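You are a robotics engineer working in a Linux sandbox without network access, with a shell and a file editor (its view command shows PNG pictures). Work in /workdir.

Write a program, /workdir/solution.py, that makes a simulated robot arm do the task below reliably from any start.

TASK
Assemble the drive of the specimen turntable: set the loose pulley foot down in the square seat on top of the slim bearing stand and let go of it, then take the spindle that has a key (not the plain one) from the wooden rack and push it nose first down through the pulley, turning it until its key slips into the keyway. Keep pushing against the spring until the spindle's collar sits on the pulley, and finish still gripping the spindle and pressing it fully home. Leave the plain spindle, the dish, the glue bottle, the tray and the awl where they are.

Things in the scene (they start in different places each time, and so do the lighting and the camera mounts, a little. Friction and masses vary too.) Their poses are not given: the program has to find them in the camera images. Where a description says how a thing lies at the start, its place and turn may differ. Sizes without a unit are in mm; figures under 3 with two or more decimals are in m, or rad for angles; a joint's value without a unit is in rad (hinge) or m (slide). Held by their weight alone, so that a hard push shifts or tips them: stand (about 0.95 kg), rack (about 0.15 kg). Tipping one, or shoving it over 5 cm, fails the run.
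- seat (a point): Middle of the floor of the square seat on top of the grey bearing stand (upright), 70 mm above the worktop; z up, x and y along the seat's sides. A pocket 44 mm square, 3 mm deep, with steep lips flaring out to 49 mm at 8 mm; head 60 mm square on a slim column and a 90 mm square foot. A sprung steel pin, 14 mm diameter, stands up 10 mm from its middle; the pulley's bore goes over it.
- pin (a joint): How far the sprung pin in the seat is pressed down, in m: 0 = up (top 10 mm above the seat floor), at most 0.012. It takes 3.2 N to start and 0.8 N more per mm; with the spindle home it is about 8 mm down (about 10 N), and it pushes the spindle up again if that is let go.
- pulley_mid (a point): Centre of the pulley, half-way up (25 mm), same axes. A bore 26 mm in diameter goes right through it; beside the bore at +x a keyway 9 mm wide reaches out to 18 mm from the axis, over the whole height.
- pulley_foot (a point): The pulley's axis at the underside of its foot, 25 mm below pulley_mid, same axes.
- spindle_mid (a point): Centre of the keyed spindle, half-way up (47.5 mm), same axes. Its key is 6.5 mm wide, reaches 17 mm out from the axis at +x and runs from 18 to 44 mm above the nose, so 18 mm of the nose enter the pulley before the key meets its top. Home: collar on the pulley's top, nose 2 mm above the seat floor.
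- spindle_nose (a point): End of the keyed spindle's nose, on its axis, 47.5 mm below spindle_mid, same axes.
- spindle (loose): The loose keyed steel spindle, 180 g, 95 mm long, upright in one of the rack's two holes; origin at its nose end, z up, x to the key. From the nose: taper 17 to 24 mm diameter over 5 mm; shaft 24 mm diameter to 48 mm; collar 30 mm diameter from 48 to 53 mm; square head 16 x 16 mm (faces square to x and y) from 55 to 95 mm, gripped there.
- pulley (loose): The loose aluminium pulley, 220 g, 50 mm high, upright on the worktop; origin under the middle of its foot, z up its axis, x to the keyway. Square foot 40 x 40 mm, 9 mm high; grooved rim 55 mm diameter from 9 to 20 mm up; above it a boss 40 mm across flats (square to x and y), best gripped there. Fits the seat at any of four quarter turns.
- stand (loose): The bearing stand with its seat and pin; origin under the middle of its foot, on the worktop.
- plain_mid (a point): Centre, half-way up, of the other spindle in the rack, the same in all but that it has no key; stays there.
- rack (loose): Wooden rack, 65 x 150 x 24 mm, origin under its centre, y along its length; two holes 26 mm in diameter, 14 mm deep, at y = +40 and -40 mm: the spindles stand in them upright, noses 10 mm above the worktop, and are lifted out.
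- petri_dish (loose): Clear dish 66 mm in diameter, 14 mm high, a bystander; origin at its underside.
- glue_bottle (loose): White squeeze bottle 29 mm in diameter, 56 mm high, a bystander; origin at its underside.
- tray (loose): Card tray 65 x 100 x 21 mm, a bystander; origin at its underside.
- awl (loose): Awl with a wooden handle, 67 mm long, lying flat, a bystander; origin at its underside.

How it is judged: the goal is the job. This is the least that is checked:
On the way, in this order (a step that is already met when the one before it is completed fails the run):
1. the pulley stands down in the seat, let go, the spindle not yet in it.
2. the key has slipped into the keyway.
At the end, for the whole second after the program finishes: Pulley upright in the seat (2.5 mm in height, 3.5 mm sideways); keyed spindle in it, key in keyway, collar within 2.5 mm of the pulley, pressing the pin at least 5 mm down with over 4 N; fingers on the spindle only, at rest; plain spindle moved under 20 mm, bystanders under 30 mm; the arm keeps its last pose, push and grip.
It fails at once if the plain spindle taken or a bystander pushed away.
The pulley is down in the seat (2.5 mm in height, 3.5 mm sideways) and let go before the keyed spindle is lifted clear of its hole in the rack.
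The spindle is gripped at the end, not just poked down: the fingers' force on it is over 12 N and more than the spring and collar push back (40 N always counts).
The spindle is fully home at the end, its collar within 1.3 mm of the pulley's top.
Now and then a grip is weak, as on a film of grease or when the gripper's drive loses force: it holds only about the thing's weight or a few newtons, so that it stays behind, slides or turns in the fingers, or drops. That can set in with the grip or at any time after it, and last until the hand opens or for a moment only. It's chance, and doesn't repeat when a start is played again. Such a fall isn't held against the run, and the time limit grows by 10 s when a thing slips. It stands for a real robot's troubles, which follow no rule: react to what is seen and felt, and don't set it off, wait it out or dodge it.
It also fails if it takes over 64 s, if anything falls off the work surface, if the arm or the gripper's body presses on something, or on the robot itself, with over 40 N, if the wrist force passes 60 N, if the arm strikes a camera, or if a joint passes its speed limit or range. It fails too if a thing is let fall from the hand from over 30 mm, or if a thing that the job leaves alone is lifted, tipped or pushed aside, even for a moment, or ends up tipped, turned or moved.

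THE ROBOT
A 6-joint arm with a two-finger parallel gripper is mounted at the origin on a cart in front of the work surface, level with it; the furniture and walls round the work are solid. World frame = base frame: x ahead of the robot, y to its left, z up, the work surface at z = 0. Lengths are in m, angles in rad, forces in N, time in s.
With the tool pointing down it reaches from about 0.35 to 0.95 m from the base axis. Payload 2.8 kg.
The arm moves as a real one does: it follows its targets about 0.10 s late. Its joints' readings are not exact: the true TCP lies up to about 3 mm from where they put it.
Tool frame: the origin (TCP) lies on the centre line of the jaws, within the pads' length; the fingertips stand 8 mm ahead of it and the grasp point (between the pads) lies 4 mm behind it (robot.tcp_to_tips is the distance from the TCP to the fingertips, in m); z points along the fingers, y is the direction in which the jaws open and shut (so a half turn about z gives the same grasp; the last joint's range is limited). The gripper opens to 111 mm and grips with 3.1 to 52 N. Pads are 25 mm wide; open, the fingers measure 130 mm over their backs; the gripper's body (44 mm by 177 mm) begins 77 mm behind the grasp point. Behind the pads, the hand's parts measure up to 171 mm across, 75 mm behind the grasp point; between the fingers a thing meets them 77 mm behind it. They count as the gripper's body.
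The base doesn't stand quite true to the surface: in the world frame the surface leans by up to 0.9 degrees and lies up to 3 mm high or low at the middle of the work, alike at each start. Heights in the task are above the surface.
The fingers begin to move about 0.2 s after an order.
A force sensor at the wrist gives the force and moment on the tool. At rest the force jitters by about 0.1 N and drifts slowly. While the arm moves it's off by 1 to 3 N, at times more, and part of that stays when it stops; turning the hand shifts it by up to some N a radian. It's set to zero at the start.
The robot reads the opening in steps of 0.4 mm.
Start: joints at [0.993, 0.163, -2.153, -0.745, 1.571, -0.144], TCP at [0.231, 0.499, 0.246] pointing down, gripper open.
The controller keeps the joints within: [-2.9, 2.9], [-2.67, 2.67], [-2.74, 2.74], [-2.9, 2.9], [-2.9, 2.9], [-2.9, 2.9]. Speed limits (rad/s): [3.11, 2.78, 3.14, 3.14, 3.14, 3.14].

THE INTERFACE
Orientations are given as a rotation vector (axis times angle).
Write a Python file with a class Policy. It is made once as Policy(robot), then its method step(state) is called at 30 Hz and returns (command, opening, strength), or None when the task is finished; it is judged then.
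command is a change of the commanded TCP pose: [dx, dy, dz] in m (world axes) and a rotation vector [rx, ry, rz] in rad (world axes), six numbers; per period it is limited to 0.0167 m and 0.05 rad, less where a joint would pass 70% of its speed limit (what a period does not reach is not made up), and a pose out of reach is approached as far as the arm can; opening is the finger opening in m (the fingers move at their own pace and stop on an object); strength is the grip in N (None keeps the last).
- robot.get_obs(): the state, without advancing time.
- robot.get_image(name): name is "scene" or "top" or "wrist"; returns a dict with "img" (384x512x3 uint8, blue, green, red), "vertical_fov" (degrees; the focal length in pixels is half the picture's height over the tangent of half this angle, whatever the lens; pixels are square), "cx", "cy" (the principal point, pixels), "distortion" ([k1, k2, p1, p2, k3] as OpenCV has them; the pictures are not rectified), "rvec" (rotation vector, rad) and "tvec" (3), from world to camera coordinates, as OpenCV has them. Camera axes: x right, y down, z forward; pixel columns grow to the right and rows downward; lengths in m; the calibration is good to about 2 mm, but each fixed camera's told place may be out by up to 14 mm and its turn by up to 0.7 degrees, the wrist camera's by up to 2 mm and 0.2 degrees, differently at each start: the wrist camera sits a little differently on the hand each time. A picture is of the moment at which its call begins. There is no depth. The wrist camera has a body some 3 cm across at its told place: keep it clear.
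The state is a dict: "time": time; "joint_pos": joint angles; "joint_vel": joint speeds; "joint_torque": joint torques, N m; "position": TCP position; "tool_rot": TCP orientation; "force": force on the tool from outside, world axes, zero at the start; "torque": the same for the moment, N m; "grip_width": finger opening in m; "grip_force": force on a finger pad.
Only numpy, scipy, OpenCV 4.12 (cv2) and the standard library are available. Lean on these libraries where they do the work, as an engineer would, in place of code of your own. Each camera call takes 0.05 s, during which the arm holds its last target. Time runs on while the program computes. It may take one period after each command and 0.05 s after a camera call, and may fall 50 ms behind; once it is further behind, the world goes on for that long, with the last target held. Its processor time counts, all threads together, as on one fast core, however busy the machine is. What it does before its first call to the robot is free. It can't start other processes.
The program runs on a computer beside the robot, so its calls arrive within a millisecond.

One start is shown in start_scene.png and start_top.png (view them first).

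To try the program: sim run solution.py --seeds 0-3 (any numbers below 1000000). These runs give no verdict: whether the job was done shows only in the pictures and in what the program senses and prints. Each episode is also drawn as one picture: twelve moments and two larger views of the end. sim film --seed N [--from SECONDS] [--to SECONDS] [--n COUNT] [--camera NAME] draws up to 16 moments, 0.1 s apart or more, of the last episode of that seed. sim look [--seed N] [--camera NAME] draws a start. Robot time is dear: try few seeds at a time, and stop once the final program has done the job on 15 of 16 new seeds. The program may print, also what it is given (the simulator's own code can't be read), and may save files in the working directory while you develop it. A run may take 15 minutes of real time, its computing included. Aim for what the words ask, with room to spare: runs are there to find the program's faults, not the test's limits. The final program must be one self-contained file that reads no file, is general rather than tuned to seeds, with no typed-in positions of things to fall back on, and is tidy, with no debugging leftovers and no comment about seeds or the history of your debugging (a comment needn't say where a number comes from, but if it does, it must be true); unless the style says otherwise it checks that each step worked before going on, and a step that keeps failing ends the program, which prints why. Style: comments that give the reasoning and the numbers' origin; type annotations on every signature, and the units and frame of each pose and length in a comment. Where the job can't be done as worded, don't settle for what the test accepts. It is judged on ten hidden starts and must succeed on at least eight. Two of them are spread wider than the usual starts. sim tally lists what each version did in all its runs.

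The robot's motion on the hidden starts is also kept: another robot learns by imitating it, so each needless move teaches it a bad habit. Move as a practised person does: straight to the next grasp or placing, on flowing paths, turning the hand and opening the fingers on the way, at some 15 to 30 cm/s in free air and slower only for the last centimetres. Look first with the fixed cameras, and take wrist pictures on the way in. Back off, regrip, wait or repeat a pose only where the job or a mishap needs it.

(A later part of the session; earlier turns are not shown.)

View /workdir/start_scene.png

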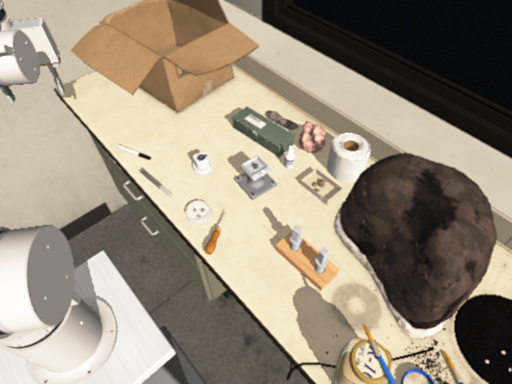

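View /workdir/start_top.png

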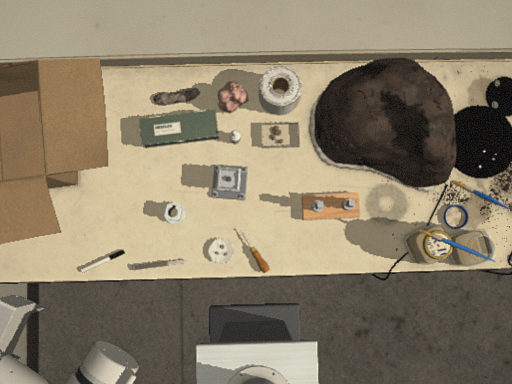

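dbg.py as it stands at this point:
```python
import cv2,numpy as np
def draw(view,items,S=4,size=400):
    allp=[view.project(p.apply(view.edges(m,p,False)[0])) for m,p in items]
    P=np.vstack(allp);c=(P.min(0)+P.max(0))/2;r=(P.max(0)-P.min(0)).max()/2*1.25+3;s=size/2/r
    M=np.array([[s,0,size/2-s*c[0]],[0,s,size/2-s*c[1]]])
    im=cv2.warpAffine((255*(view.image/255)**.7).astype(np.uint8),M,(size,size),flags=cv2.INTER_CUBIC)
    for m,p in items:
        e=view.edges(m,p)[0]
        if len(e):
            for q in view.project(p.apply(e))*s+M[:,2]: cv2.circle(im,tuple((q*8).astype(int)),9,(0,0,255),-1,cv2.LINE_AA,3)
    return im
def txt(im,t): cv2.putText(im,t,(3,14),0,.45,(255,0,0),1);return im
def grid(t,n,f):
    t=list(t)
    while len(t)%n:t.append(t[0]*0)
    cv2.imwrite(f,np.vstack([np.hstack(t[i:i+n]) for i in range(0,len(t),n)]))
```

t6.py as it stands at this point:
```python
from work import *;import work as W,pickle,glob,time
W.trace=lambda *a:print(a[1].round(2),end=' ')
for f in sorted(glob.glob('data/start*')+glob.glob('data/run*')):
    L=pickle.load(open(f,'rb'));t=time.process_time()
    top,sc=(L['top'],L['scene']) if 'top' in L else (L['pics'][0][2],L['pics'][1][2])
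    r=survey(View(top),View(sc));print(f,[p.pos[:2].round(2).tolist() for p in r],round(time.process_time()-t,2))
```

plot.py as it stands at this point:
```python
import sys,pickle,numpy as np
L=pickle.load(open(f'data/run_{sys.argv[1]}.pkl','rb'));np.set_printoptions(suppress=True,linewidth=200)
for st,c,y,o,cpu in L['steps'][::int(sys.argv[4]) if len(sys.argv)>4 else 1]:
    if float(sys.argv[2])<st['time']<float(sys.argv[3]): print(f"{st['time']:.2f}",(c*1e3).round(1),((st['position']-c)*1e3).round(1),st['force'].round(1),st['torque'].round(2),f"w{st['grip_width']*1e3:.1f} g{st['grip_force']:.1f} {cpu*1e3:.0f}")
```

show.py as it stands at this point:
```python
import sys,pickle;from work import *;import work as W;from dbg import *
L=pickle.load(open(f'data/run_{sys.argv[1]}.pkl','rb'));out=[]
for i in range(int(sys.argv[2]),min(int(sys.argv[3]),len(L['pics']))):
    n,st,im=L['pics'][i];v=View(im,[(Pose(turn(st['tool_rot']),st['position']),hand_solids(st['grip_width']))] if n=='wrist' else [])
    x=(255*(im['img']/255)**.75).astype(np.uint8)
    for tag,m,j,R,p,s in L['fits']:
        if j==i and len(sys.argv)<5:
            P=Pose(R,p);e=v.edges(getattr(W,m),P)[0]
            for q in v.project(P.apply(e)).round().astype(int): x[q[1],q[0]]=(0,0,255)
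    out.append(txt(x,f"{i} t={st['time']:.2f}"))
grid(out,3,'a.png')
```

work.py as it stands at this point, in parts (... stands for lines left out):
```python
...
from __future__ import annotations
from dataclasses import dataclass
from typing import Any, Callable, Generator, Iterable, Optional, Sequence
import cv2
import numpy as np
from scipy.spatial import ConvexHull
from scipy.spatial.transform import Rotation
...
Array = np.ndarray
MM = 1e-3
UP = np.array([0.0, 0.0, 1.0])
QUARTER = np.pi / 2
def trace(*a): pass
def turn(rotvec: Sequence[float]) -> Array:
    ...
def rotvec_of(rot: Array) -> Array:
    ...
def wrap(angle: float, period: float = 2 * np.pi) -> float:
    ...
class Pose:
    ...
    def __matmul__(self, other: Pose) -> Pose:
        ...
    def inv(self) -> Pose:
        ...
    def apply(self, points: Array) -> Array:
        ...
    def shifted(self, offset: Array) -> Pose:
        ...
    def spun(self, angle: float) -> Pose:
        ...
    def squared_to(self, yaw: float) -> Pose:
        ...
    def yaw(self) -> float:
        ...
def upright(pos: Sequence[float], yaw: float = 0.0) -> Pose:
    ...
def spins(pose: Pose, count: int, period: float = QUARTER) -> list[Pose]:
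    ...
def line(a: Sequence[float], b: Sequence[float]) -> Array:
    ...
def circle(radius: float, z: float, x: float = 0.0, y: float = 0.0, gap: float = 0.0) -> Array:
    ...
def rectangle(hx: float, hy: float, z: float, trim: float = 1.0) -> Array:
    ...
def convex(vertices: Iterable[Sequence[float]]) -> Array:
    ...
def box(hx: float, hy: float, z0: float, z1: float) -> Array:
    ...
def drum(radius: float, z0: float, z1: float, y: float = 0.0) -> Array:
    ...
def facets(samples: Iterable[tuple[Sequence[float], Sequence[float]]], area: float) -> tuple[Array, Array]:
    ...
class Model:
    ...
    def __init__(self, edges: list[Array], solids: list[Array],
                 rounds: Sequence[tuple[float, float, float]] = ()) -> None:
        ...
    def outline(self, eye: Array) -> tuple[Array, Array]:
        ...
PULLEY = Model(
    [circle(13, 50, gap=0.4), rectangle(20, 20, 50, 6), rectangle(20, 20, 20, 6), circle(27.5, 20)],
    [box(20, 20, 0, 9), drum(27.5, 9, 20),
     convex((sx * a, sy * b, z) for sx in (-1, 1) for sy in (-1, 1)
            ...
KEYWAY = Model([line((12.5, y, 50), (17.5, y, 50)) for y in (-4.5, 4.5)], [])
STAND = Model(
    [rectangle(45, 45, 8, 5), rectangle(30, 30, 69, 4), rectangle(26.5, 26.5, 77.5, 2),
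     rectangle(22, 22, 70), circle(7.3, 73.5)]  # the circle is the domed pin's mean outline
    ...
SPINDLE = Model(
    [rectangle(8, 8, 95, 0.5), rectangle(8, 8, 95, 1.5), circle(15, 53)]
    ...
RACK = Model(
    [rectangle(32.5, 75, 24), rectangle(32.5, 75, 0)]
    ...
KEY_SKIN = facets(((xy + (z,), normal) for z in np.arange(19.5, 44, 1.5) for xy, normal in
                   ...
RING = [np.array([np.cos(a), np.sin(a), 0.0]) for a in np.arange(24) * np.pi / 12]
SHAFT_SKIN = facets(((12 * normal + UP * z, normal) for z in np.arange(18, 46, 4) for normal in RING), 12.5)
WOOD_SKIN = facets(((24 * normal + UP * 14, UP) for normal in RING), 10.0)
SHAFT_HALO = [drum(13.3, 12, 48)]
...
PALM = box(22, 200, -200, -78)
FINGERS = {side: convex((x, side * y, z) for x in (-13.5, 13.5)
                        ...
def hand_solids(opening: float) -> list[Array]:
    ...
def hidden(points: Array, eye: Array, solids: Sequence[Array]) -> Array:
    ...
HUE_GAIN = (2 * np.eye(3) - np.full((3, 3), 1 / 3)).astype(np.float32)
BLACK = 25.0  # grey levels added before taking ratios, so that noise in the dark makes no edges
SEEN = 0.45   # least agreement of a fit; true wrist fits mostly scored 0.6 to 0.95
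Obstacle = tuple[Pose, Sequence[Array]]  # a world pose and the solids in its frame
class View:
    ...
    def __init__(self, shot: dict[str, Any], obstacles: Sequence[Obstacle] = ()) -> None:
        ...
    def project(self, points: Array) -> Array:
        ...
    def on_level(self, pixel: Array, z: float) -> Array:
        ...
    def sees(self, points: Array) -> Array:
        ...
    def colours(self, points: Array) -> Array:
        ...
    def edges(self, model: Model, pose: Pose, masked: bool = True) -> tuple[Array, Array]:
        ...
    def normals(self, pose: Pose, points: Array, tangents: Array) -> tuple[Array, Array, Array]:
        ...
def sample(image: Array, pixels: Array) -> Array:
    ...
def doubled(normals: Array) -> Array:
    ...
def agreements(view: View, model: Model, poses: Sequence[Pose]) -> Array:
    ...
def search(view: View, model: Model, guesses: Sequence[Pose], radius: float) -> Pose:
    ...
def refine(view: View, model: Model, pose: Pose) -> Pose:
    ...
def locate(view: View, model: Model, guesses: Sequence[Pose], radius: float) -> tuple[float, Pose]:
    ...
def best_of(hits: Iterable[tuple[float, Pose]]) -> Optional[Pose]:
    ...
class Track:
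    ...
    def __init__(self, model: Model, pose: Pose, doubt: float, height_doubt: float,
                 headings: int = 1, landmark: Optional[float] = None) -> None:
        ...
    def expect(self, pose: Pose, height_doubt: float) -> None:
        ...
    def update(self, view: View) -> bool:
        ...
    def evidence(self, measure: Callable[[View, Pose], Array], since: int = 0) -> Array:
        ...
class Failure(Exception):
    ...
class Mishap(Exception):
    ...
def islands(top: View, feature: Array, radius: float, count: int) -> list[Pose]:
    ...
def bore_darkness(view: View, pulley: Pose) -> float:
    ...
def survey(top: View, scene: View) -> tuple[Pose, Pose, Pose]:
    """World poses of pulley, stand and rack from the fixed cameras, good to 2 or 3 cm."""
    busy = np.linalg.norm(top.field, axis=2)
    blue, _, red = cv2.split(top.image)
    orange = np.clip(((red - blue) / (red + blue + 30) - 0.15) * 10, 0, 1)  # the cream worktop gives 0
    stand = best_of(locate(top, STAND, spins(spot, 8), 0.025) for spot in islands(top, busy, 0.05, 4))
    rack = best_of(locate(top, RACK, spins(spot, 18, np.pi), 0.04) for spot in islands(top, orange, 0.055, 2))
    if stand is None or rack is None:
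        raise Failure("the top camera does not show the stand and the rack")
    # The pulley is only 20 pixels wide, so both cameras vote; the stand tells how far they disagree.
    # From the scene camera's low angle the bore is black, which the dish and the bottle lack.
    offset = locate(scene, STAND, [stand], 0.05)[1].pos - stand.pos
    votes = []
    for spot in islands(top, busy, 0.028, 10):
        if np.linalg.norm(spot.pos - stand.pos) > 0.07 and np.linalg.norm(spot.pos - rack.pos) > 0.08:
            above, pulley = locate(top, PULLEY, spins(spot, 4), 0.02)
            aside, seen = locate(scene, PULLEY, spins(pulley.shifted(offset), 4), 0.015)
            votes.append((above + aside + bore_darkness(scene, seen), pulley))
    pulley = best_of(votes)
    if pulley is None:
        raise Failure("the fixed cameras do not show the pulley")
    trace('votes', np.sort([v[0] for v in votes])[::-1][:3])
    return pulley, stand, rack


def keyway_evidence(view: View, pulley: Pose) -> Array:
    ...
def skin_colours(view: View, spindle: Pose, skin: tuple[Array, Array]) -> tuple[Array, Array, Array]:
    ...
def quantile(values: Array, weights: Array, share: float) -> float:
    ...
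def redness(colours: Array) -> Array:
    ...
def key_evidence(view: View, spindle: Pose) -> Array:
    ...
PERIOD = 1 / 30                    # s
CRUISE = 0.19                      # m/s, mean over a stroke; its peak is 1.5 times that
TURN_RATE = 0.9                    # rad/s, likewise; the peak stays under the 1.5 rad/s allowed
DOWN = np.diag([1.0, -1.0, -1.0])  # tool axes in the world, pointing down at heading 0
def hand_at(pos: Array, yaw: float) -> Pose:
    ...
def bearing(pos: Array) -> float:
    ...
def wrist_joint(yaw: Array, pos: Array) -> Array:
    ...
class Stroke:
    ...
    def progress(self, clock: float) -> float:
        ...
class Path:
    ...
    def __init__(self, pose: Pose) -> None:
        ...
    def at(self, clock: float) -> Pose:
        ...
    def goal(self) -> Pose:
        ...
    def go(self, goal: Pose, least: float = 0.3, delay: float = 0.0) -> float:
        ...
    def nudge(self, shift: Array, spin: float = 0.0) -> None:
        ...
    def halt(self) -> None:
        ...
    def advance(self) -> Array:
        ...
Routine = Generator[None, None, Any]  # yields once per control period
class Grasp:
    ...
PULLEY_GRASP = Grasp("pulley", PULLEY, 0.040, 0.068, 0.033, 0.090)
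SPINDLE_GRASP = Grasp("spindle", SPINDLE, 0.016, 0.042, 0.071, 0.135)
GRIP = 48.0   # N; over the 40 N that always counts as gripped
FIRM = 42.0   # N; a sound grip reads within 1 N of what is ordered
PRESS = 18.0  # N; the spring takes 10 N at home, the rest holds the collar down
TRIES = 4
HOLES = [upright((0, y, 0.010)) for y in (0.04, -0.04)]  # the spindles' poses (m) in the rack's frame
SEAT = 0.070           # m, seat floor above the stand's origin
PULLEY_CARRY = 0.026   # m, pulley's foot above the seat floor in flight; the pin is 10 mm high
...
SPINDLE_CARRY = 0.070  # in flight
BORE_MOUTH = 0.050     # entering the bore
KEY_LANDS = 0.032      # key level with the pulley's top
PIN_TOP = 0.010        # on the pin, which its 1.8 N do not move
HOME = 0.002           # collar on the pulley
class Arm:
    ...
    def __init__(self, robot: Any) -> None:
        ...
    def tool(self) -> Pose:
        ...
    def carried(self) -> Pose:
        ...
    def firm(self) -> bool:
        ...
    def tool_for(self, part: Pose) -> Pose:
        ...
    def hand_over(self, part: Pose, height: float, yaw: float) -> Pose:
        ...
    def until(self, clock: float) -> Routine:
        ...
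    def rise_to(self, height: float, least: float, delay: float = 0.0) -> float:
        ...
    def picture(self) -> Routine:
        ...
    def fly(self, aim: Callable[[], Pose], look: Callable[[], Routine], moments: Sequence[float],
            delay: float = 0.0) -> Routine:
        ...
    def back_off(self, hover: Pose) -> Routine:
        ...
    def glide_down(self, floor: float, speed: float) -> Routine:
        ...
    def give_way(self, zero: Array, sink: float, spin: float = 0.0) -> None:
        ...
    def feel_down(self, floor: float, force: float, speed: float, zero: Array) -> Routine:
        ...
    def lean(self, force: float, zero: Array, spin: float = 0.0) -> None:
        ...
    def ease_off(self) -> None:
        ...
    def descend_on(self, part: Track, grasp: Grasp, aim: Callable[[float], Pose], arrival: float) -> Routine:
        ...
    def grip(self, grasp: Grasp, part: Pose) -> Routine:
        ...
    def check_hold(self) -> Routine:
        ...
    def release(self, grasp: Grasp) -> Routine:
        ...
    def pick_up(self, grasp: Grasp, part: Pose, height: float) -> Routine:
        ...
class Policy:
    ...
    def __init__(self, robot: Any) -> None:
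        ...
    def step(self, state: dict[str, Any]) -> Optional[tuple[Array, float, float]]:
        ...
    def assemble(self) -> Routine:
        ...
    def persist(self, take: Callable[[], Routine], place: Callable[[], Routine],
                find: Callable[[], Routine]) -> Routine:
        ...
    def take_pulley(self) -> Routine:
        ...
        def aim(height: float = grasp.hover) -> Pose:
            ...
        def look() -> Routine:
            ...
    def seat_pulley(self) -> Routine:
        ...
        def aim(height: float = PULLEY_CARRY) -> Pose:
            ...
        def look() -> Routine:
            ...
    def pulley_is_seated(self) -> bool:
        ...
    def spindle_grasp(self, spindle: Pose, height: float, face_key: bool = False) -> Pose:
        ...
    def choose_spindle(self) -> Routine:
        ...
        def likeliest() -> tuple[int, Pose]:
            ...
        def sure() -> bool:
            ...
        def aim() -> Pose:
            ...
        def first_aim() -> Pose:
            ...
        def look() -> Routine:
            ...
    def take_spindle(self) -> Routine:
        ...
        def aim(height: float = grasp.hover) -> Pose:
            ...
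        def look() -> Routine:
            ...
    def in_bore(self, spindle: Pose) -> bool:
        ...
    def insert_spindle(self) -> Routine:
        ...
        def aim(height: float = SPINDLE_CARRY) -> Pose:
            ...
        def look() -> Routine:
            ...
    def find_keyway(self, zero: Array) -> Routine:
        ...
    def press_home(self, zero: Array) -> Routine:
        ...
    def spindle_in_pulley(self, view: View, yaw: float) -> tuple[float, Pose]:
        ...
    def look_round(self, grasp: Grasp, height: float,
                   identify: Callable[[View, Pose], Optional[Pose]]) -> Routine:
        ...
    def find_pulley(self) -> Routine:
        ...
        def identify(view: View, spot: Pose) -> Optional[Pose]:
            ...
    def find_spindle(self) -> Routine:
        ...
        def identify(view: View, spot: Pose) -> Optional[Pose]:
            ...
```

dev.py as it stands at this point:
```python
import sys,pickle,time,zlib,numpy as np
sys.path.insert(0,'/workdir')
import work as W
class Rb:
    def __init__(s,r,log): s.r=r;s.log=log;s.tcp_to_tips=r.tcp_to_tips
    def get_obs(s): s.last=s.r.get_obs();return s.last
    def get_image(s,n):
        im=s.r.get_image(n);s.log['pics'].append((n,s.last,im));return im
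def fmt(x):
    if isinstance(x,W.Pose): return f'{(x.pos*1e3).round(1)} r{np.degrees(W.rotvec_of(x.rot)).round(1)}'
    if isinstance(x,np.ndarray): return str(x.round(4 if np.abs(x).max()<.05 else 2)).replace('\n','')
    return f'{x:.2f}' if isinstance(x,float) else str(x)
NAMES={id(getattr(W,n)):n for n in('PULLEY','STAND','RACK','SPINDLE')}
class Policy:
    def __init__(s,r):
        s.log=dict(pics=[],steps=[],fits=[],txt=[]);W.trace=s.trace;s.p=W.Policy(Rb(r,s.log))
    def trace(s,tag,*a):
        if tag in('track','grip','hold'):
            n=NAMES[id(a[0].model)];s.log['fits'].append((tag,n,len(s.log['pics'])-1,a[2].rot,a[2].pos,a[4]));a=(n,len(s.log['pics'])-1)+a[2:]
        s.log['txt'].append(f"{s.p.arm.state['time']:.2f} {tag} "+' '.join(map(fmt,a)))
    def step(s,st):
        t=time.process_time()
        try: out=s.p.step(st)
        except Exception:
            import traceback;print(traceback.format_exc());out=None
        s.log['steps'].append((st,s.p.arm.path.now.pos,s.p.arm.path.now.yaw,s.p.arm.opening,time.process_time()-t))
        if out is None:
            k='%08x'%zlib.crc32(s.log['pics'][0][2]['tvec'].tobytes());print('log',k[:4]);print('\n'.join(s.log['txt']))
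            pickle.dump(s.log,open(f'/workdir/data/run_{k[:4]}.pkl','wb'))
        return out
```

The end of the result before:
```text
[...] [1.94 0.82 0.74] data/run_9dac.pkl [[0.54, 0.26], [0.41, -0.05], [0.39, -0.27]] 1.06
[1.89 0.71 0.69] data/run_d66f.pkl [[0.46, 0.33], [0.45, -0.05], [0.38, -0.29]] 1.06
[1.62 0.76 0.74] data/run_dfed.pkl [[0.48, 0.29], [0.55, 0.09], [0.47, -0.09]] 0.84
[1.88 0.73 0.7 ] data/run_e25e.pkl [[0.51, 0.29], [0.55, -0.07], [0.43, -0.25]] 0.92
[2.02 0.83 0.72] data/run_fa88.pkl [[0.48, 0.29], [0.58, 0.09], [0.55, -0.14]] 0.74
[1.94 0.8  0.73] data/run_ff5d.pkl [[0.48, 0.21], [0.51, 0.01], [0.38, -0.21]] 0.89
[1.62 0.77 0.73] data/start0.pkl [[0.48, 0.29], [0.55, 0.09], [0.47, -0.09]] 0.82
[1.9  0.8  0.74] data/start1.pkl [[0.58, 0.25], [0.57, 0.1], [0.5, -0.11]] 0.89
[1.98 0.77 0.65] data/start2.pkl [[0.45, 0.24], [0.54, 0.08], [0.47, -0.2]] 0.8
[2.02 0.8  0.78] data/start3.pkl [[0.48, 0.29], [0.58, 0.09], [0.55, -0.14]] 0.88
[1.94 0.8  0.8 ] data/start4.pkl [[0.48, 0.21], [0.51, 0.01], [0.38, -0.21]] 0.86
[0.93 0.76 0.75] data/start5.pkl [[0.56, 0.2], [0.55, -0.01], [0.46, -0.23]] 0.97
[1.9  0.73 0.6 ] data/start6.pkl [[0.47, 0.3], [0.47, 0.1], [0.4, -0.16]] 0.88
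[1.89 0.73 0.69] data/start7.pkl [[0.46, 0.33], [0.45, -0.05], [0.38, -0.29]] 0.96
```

```bash
cd /workdir; cat > t7.py <<'E'
from work import *;import work as W,pickle,cProfile,pstats;from dbg import *
L=pickle.load(open('data/start5.pkl','rb'));top,sc=View(L['top']),View(L['scene'])
cProfile.run('P,S,R=survey(top,sc)','p.out');pstats.Stats('p.out').sort_stats('tottime').print_stats(6)
s,S2=locate(sc,STAND,[S],.05);off=S2.pos-S.pos;print(s,off)
a,seen=locate(sc,PULLEY,spins(P.shifted(off),4),.015);print(agreements(top,PULLEY,[P]),a,bore_darkness(sc,seen),seen.pos-P.pos-off)
grid([draw(top,[(PULLEY,P)]),draw(sc,[(PULLEY,seen)]),cv2.resize(L['scene']['img'][90:250,150:310],(400,400),interpolation=cv2.INTER_CUBIC)],3,'a.png')
E
python3 t7.py | tail -16
```

View /workdir/a.png

```text
         55583 function calls (55515 primitive calls) in 0.976 seconds

   Ordered by: internal time
   List reduced from 159 to 6 due to restriction <6>

   ncalls  tottime  percall  cumtime  percall filename:lineno(function)
      141    0.181    0.001    0.181    0.001 {matchTemplate}
      191    0.105    0.001    0.124    0.001 /workdir/work.py:214(hidden)
       25    0.100    0.004    0.322    0.013 /workdir/work.py:360(refine)
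        3    0.075    0.025    0.075    0.025 {filter2D}
     3800    0.074    0.000    0.074    0.000 {method 'reduce' of 'numpy.ufunc' objects}
      700    0.059    0.000    0.085    0.000 /workdir/work.py:259(project)


0.7699758323236053 [ 2.90903998e-03 -2.38205528e-03 -1.59594560e-16]
[0.44317927] 0.48424232321360927 0.0 [-1.51012549e-02 -1.59732144e-02 -5.55111512e-17]
```

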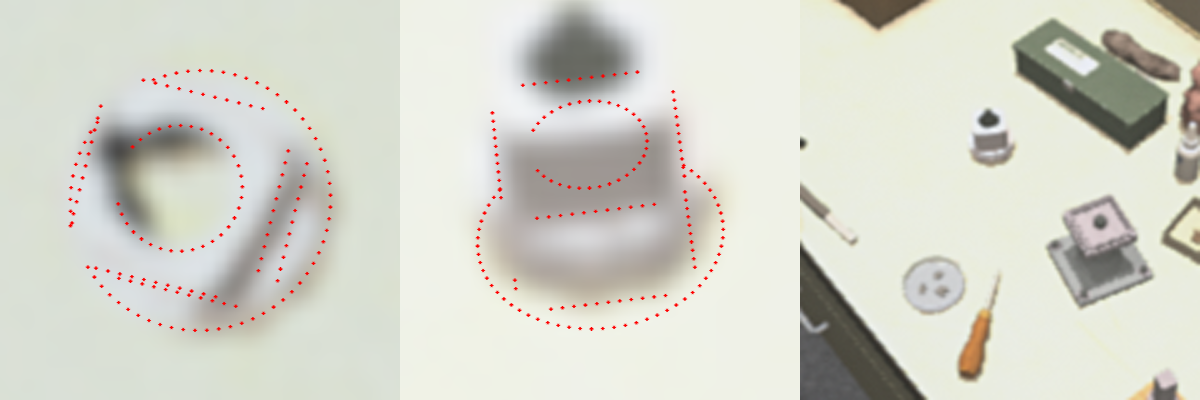

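```bash
cd /workdir; python3 - <<'E'
s=open('/workdir/work.py').read()
a='''            aside, seen = locate(scene, PULLEY, spins(pulley.shifted(offset), 4), 0.015)
            votes.append((above + aside + bore_darkness(scene, seen), pulley))'''
assert a in s
s=s.replace(a,'''            expected = pulley.shifted(offset)
            aside, seen = locate(scene, PULLEY, spins(expected, 4), 0.008)
            votes.append((above + aside + max(bore_darkness(scene, pose) for pose in (expected, seen)), pulley))''')
open('/workdir/work.py','w').write(s)
s=open('/workdir/dev.py').read()
s=s.replace("        s.log['steps']","        if out is not None: out=s.fault(st,out)\n        s.log['steps']")
s+='''    def fault(s,st,out): return out
'''
open('/workdir/dev.py','w').write(s)
E
python3 t6.py | cut -c1-40 | head -12; sim run dev.py --seeds 12-15 > o1.txt; grep -v "track\|hold \|drawn" o1.txt; grep -h "hold " o1.txt | awk '{printf "%s/%s ", $(NF-1),$NF}'
```

```text
[1.91 0.98 0.8 ] data/run_175a.pkl [[0.5
[1.98 0.78 0.64] data/run_1c01.pkl [[0.4
[2.06 0.83 0.8 ] data/run_26e8.pkl [[0.4
[1.57 1.07 0.75] data/run_3773.pkl [[0.5
[1.9  0.81 0.71] data/run_5717.pkl [[0.5
[1.9  0.89 0.64] data/run_91c0.pkl [[0.4
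[1.95 0.82 0.74] data/run_9dac.pkl [[0.5
[1.89 0.84 0.73] data/run_d66f.pkl [[0.4
[1.62 0.95 0.74] data/run_dfed.pkl [[0.4
[1.88 0.69 0.69] data/run_e25e.pkl [[0.5
[2.02 0.73 0.7 ] data/run_fa88.pkl [[0.4
[1.94 0.99 0.73] data/run_ff5d.pkl [[0.4
seed 12: ran (15.4 s, 0.12 s of it while the program computed)
  peaks (forces smoothed over 0.04 s; joint_speed as a share of its limit): {'wrist_N': 19.71, 'joint_speed': 0.47}
  printed:
    log 35f2
    0.00 votes [2.03 0.86 0.74]
    3.18 keyway [-0.7   4.72 -0.89 -1.28]
    3.68 grip PULLEY 6 [554.2 170.4  -3.4] r[  0.    0.  106.8] 1 0.89
    6.27 seat [ 0.0006  0.0003 -0.0008] [-2.64  0.61 14.33]
    6.83 seated [ 0.6 -1.3 69.2] r[ 0.   0.  -0.3]
    7.43 key [[-1.75 -0.83 -1.67  0.  ] [ 0.    0.    0.    0.  ]]
    7.78 key [[-3.11 -1.34 -1.79  0.  ] [ 1.89 -1.   -0.78  0.  ]]
    9.15 grip SPINDLE 16 [ 519.6 -268.8    6.9] r[ 0.   0.  -1.6] 1 0.90
    14.10 home 1.33 21.20 0.00
seed 13: ran (15.16 s, 0.14 s of it while the program computed)
  peaks (forces smoothed over 0.04 s; joint_speed as a share of its limit): {'wrist_N': 20.63, 'joint_speed': 0.46}
  printed:
    log 17cc
    0.00 votes [2.14 0.71 0.64]
    2.94 keyway [ 4.34 -0.68 -0.33 -0.84]
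    3.44 grip PULLEY 6 [558.9 271.4  -1.7] r[ 0.   0.  35.3] 1 0.81
    6.12 seat [0.0005 0.0006 0.0007] [-2.3   0.19 12.47]
    6.69 seated [ 1.  -1.2 70.7] r[ -0.  -0. -90.]
    7.29 key [[-1.   -1.36  0.   -0.1 ] [ 0.    0.    0.    0.  ]]
    7.64 key [[-2.   -2.76  0.   -0.81] [ 1.25 -1.   -0.01  0.  ]]
    9.04 grip SPINDLE 16 [ 439.  -209.9    7.2] r[0.  0.  0.6] 1 0.85
    13.86 home -0.30 22.15 0.00
seed 14: ran (20.87 s, 0.11 s of it while the program computed)
  peaks (forces smoothed over 0.04 s; joint_speed as a share of its limit): {'wrist_N': 21.76, 'joint_speed': 0.45}
  printed:
    Trying again: the stand is not where the fixed cameras saw it
    log 2715
    0.00 votes [1.8  0.74 0.61]
    3.11 keyway [-0.92  0.01  3.03 -0.19]
    3.61 grip PULLEY 6 [539.1 161.7  -3.6] r[  -0.    -0.  -108.1] 1 0.78
    8.34 seat [ 0.0006  0.0004 -0.0004] [0.06 0.19 6.23]
    8.91 seated [ 0.7  0.3 69.6] r[  -0.   -0. -179.]
    9.47 key [[0. 0. 0. 0.] [0. 0. 0. 0.]]
    9.86 key [[-1.72  0.   -1.74 -1.  ] [ 0.    0.    1.02 -1.17]]
    12.32 grip SPINDLE 19 [ 427.6 -117.6    6.7] r[  0.    0.  -12.2] 1 0.84
    19.57 home 0.03 23.82 0.00
seed 15: ran (17.01 s, 0.12 s of it while the program computed)
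  peaks (forces smoothed over 0.04 s; joint_speed as a share of its limit): {'wrist_N': 27.23, 'joint_speed': 0.29}
  printed:
    Gripping again: the spindle is not home in a firm grip
    log cdda
    0.00 votes [1.86 0.74 0.74]
    2.86 keyway [-1.08  5.5  -0.99 -1.22]
    3.36 grip PULLEY 6 [467.9 183.7  -0.5] r[  0.    0.  132.6] 1 0.76
    6.08 seat [0.001  0.0005 0.001 ] [-1.69  0.31  8.66]
    6.64 seated [ 0.6  0.2 71. ] r[ 0.   0.  -0.5]
    7.24 key [[ 1.   -1.6   0.   -1.73] [ 0.    0.    0.    0.  ]]
    8.96 grip SPINDLE 16 [ 481.2 -172.2    7.2] r[ 0.   0.  45.2] 1 0.85
    13.57 home -3.06 21.56 0.01
    14.31 inpulley 0.73 [587.3  18.8  79.9] r[ 0.   0.  74.9] 0.32 [585.6  20.7 101.9] r[  0.    0.  154.6]
    14.86 grip SPINDLE 22 [586.8  17.2  79.9] r[ 0.   0.  76.2] 1 0.80
    15.71 home -0.21 28.22 0.14
4 run
0.89/0.88 0.89/0.86 0.89/0.83 0.89/0.85 0.88/0.88 0.88/0.85 0.88/0.82 0.88/0.84 0.81/0.81 0.81/0.83 0.81/0.82 0.81/0.76 0.85/0.82 0.85/0.77 0.85/0.83 0.85/0.80 0.78/0.78 0.78/0.80 0.78/0.75 0.78/0.75 0.78/0.80 0.78/0.80 0.78/0.77 0.84/0.84 0.84/0.82 0.84/0.76 0.84/0.80 0.75/0.75 0.75/0.76 0.75/0.74 0.75/0.83 0.86/0.86 0.86/0.84 0.86/0.76 0.86/0.77
```

```bash
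cd /workdir; awk '/seed 14:/,/seed 15:/' o1.txt | cut -c1-130; awk '/seed 15:/,/4 run/' o1.txt | grep "track\|grip" | cut -c1-130; python3 plot.py cdda 12.3 13.7 2; python3 show.py 2715 7 16 x
```

View /workdir/a.png

```text
seed 14: ran (20.87 s, 0.11 s of it while the program computed)
  peaks (forces smoothed over 0.04 s; joint_speed as a share of its limit): {'wrist_N': 21.76, 'joint_speed': 0.45}
  printed:
    Trying again: the stand is not where the fixed cameras saw it
    log 2715
    0.00 votes [1.8  0.74 0.61]
    1.76 track PULLEY 3 [536.7 164.9  -0. ] r[ 0.   0.  71.7] 1.00 0.76
    2.24 track PULLEY 4 [537.4 163.7   0. ] r[ 0.   0.  71.4] 0.80 0.80
    2.76 track PULLEY 5 [537.8 162.4  -2.9] r[ 0.   0.  71.8] 1.00 0.69
    3.11 keyway [-0.92  0.01  3.03 -0.19]
    3.61 grip PULLEY 6 [539.1 161.7  -3.6] r[  -0.    -0.  -108.1] 1 0.78
    3.96 hold PULLEY 7 [541.1 162.1   5.5] r[ 2.000e-01 -1.000e-01 -1.083e+02] 0.78 0.78
    4.44 hold PULLEY 8 [540.9 153.9  69.1] r[   0.7   -0.3 -115.5] 0.78 0.80
    4.76 hold PULLEY 9 [538.3 119.5  98.3] r[   1.1   -0.4 -134.1] 0.78 0.75
    5.11 hold PULLEY 10 [530.3  79.   94.5] r[ 1.000e-01 -0.000e+00 -1.556e+02] 0.78 0.75
    6.59 hold PULLEY 11 [474.5  40.7  95.4] r[ 7.000e-01 -1.000e-01 -1.676e+02] 0.78 0.80
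    6.67 track STAND 11 [522.7  53.6  -3.6] r[ 0.   0.  12.5] 1.00 0.69
    6.81 hold PULLEY 12 [493.9  44.1  94.3] r[   0.4   -0.  -167.7] 0.78 0.80
    6.89 track STAND 12 [522.5  53.4  -3.6] r[ 0.   0.  12.5] 0.84 0.67
    7.03 hold PULLEY 13 [511.8  50.4  92.8] r[ 1.000e-01  0.000e+00 -1.676e+02] 0.78 0.77
    7.11 track STAND 13 [522.7  53.6  -3.6] r[ 0.   0.  12.4] 0.67 0.66
    8.34 seat [ 0.0006  0.0004 -0.0004] [0.06 0.19 6.23]
    8.91 track PULLEY 14 [523.3  54.   66. ] r[  -0.    -0.  -166.6] 1.00 0.67
    8.91 seated [ 0.7  0.3 69.6] r[  -0.   -0. -179.]
    9.36 track RACK 15 [ 418.8 -158.6   -3.6] r[  0.    0.  167.5] 0.66 0.89
    9.47 key [[0. 0. 0. 0.] [0. 0. 0. 0.]]
    9.68 track RACK 16 [ 418.4 -158.2   -3.6] r[  0.    0.  167.5] 0.93 0.87
    9.76 track SPINDLE 16 [ 410.6 -197.7    6.6] r[  -0.    -0.  -123.5] 1.00 0.83
    9.82 track SPINDLE 16 [ 427.6 -119.4    6.6] r[  0.   0. 168.] 0.74 0.75
    9.86 key [[-1.72  0.   -1.74 -1.  ] [ 0.    0.    1.02 -1.17]]
    9.99 track SPINDLE 17 [ 427.5 -119.3    6.6] r[  0.    0.  168.5] 1.00 0.72
    11.51 track SPINDLE 18 [ 427.8 -117.8    6.6] r[  0.    0.  -11.7] 1.00 0.78
    12.32 grip SPINDLE 19 [ 427.6 -117.6    6.7] r[  0.    0.  -12.2] 1 0.84
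    12.68 hold SPINDLE 20 [ 426.6 -116.6   13.4] r[  0.1   0.2 -11.8] 0.84 0.84
    13.86 hold SPINDLE 21 [ 433.9 -100.2  137.2] r[-0.1 -0.3  7.8] 0.84 0.82
    15.28 hold SPINDLE 22 [478.6 -22.6 138. ] r[ -0.4  -0.  103.8] 0.84 0.76
    15.36 track PULLEY 22 [522.8  54.8  66. ] r[  -0.    -0.  -168.4] 1.00 0.73
    16.32 hold SPINDLE 23 [510.   34.3 138.6] r[ -0.4   0.2 169.6] 0.84 0.80
    16.41 track PULLEY 23 [524.4  54.4  66.1] r[  -0.    -0.  -167.7] 0.97 0.70
    19.57 home 0.03 23.82 0.00
seed 15: ran (17.01 s, 0.12 s of it while the program computed)
    Gripping again: the spindle is not home in a firm grip
    1.16 track PULLEY 2 [466.8 182.4   0. ] r[  0.    0.  131.9] 0.96 0.63
    1.61 track PULLEY 3 [467.5 183.   -0. ] r[ 0.   0.  43.4] 1.00 0.65
    2.06 track PULLEY 4 [ 4.676e+02  1.824e+02 -4.000e-01] r[ 0.   0.  39.7] 0.89 0.62
    2.51 track PULLEY 5 [468.2 183.3  -0.7] r[ 0.   0.  42.4] 1.00 0.70
    3.36 grip PULLEY 6 [467.9 183.7  -0.5] r[  0.    0.  132.6] 1 0.76
    4.56 track STAND 9 [ 5.806e+02  1.770e+01 -5.000e-01] r[ 0.   0.  75.2] 1.00 0.66
    4.91 track STAND 10 [ 5.823e+02  1.570e+01 -5.000e-01] r[ 0.   0.  75.1] 0.83 0.69
    6.64 track PULLEY 11 [581.8  15.9  68.1] r[ 0.   0.  74.7] 1.00 0.79
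    7.09 track RACK 12 [ 486.2 -211.7   -2.9] r[0.  0.  9.8] 0.72 0.90
    7.17 track SPINDLE 12 [ 480.9 -172.     7.1] r[ 0.   0.  42.2] 0.99 0.68
    7.41 track SPINDLE 13 [ 481.  -171.6    7.1] r[ 0.   0.  42.2] 1.00 0.57
    7.76 track SPINDLE 14 [ 480.9 -171.7    7.1] r[ 0.   0.  45.6] 0.95 0.66
    8.14 track SPINDLE 15 [ 482.  -171.3    7.1] r[ 0.   0.  45.5] 1.00 0.80
    8.96 grip SPINDLE 16 [ 481.2 -172.2    7.2] r[ 0.   0.  45.2] 1 0.85
    10.01 track PULLEY 18 [582.   20.4  68.1] r[ 0.   0.  74.1] 1.00 0.59
    10.39 track PULLEY 19 [582.6  20.1  70. ] r[ 0.   0.  75.8] 1.00 0.62
    10.68 track PULLEY 20 [582.9  18.   69.9] r[ 0.   0.  76.1] 0.97 0.61
    14.86 grip SPINDLE 22 [586.8  17.2  79.9] r[ 0.   0.  76.2] 1 0.80
12.31 [583.   16.3 162. ] [0.2 0.3 4.6] [-0.2 -0.4 -1.3] [0.   0.01 0.  ] w15.9 g47.9 0
12.38 [583.   16.3 159.6] [0.3 0.3 5. ] [ 0.1 -0.3 -1.4] [ 0.01  0.   -0.01] w15.9 g47.9 1
12.44 [583.   16.3 157.3] [0.3 0.3 5. ] [ 0.1  0.  -1.3] [ 0.01 -0.   -0.01] w15.9 g47.9 0
12.51 [583.   16.3 155. ] [0.2 0.3 4.8] [-0.2 -0.4 -1.5] [ 0.01 -0.01 -0.01] w15.9 g47.9 0
12.57 [583.   16.3 152.6] [0.2 0.3 4.7] [-0.2 -0.1 -1.2] [ 0.01  0.   -0.01] w15.9 g47.9 3
12.64 [583.   16.3 150.3] [0.2 0.3 4.7] [-0.  -0.1 -1.5] [ 0. -0. -0.] w15.9 g47.9 0
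12.71 [583.   16.3 148. ] [0.2 0.3 4.7] [ 0.4 -0.2 -1.7] [ 0.01  0.01 -0.01] w15.9 g47.9 2
12.78 [583.   16.3 145.6] [0.2 0.3 4.7] [ 0.2  0.1 -1.6] [ 0.01  0.02 -0.01] w15.9 g47.9 0
12.84 [583.   16.3 143.4] [0.2 0.3 4.6] [-0.6 -0.2  0.6] [ 0.03  0.08 -0.  ] w15.9 g47.9 0
12.91 [583.   16.3 141.7] [0.6 0.2 4.5] [-0.8 -0.3  3. ] [-0.02  0.26 -0.01] w15.9 g47.9 3
12.97 [583.   16.2 140.2] [0.8 0.2 4. ] [-1.1 -0.3  4.6] [-0.01  0.35 -0.01] w15.9 g47.9 0
13.04 [582.9  16.2 138.9] [0.9 0.2 3.6] [-1.5 -0.3  6.2] [-0.02  0.38 -0.01] w15.9 g47.9 3
13.11 [582.7  16.2 137.8] [1.1 0.2 3.3] [-1.8 -0.3  7.1] [ 0.01  0.46 -0.01] w15.9 g47.9 2
13.18 [582.4  16.2 137.3] [1.5 0.2 2.8] [-3.2  0.2 14.4] [ 0.05  0.79 -0.01] w15.9 g47.9 0
13.24 [581.9  16.2 137.3] [2.7 0.2 2.8] [-3.6 -0.7 17.3] [-0.16  1.   -0.01] w15.9 g47.9 2
13.31 [581.4  16.  137.4] [3.3 0.3 2.7] [-2.9 -1.3 18.4] [-0.22  0.88 -0.01] w15.9 g47.9 0
13.38 [581.2  15.9 137.5] [3.3 0.4 2.6] [-0.9 -1.2 19.1] [-0.25  0.41 -0.01] w15.9 g47.9 2
13.44 [581.2  15.9 137.6] [3.2 0.5 2.5] [-0.2 -1.3 19.7] [-0.25  0.21 -0.02] w15.9 g47.9 0
13.51 [581.2  15.9 137.8] [3.2 0.5 2.3] [ 0.1 -1.1 20.3] [-0.24  0.2  -0.01] w15.9 g47.9 0
13.57 [581.2  15.9 140.1] [3.2 0.5 0. ] [ 0.  -1.1 20.4] [-0.25  0.2  -0.01] w15.9 g47.9 0
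13.64 [581.2  15.9 140.1] [ 3.2  0.5 -0. ] [-0.1 -1.1 20.3] [-0.25  0.19 -0.02] w15.9 g47.9 0
```

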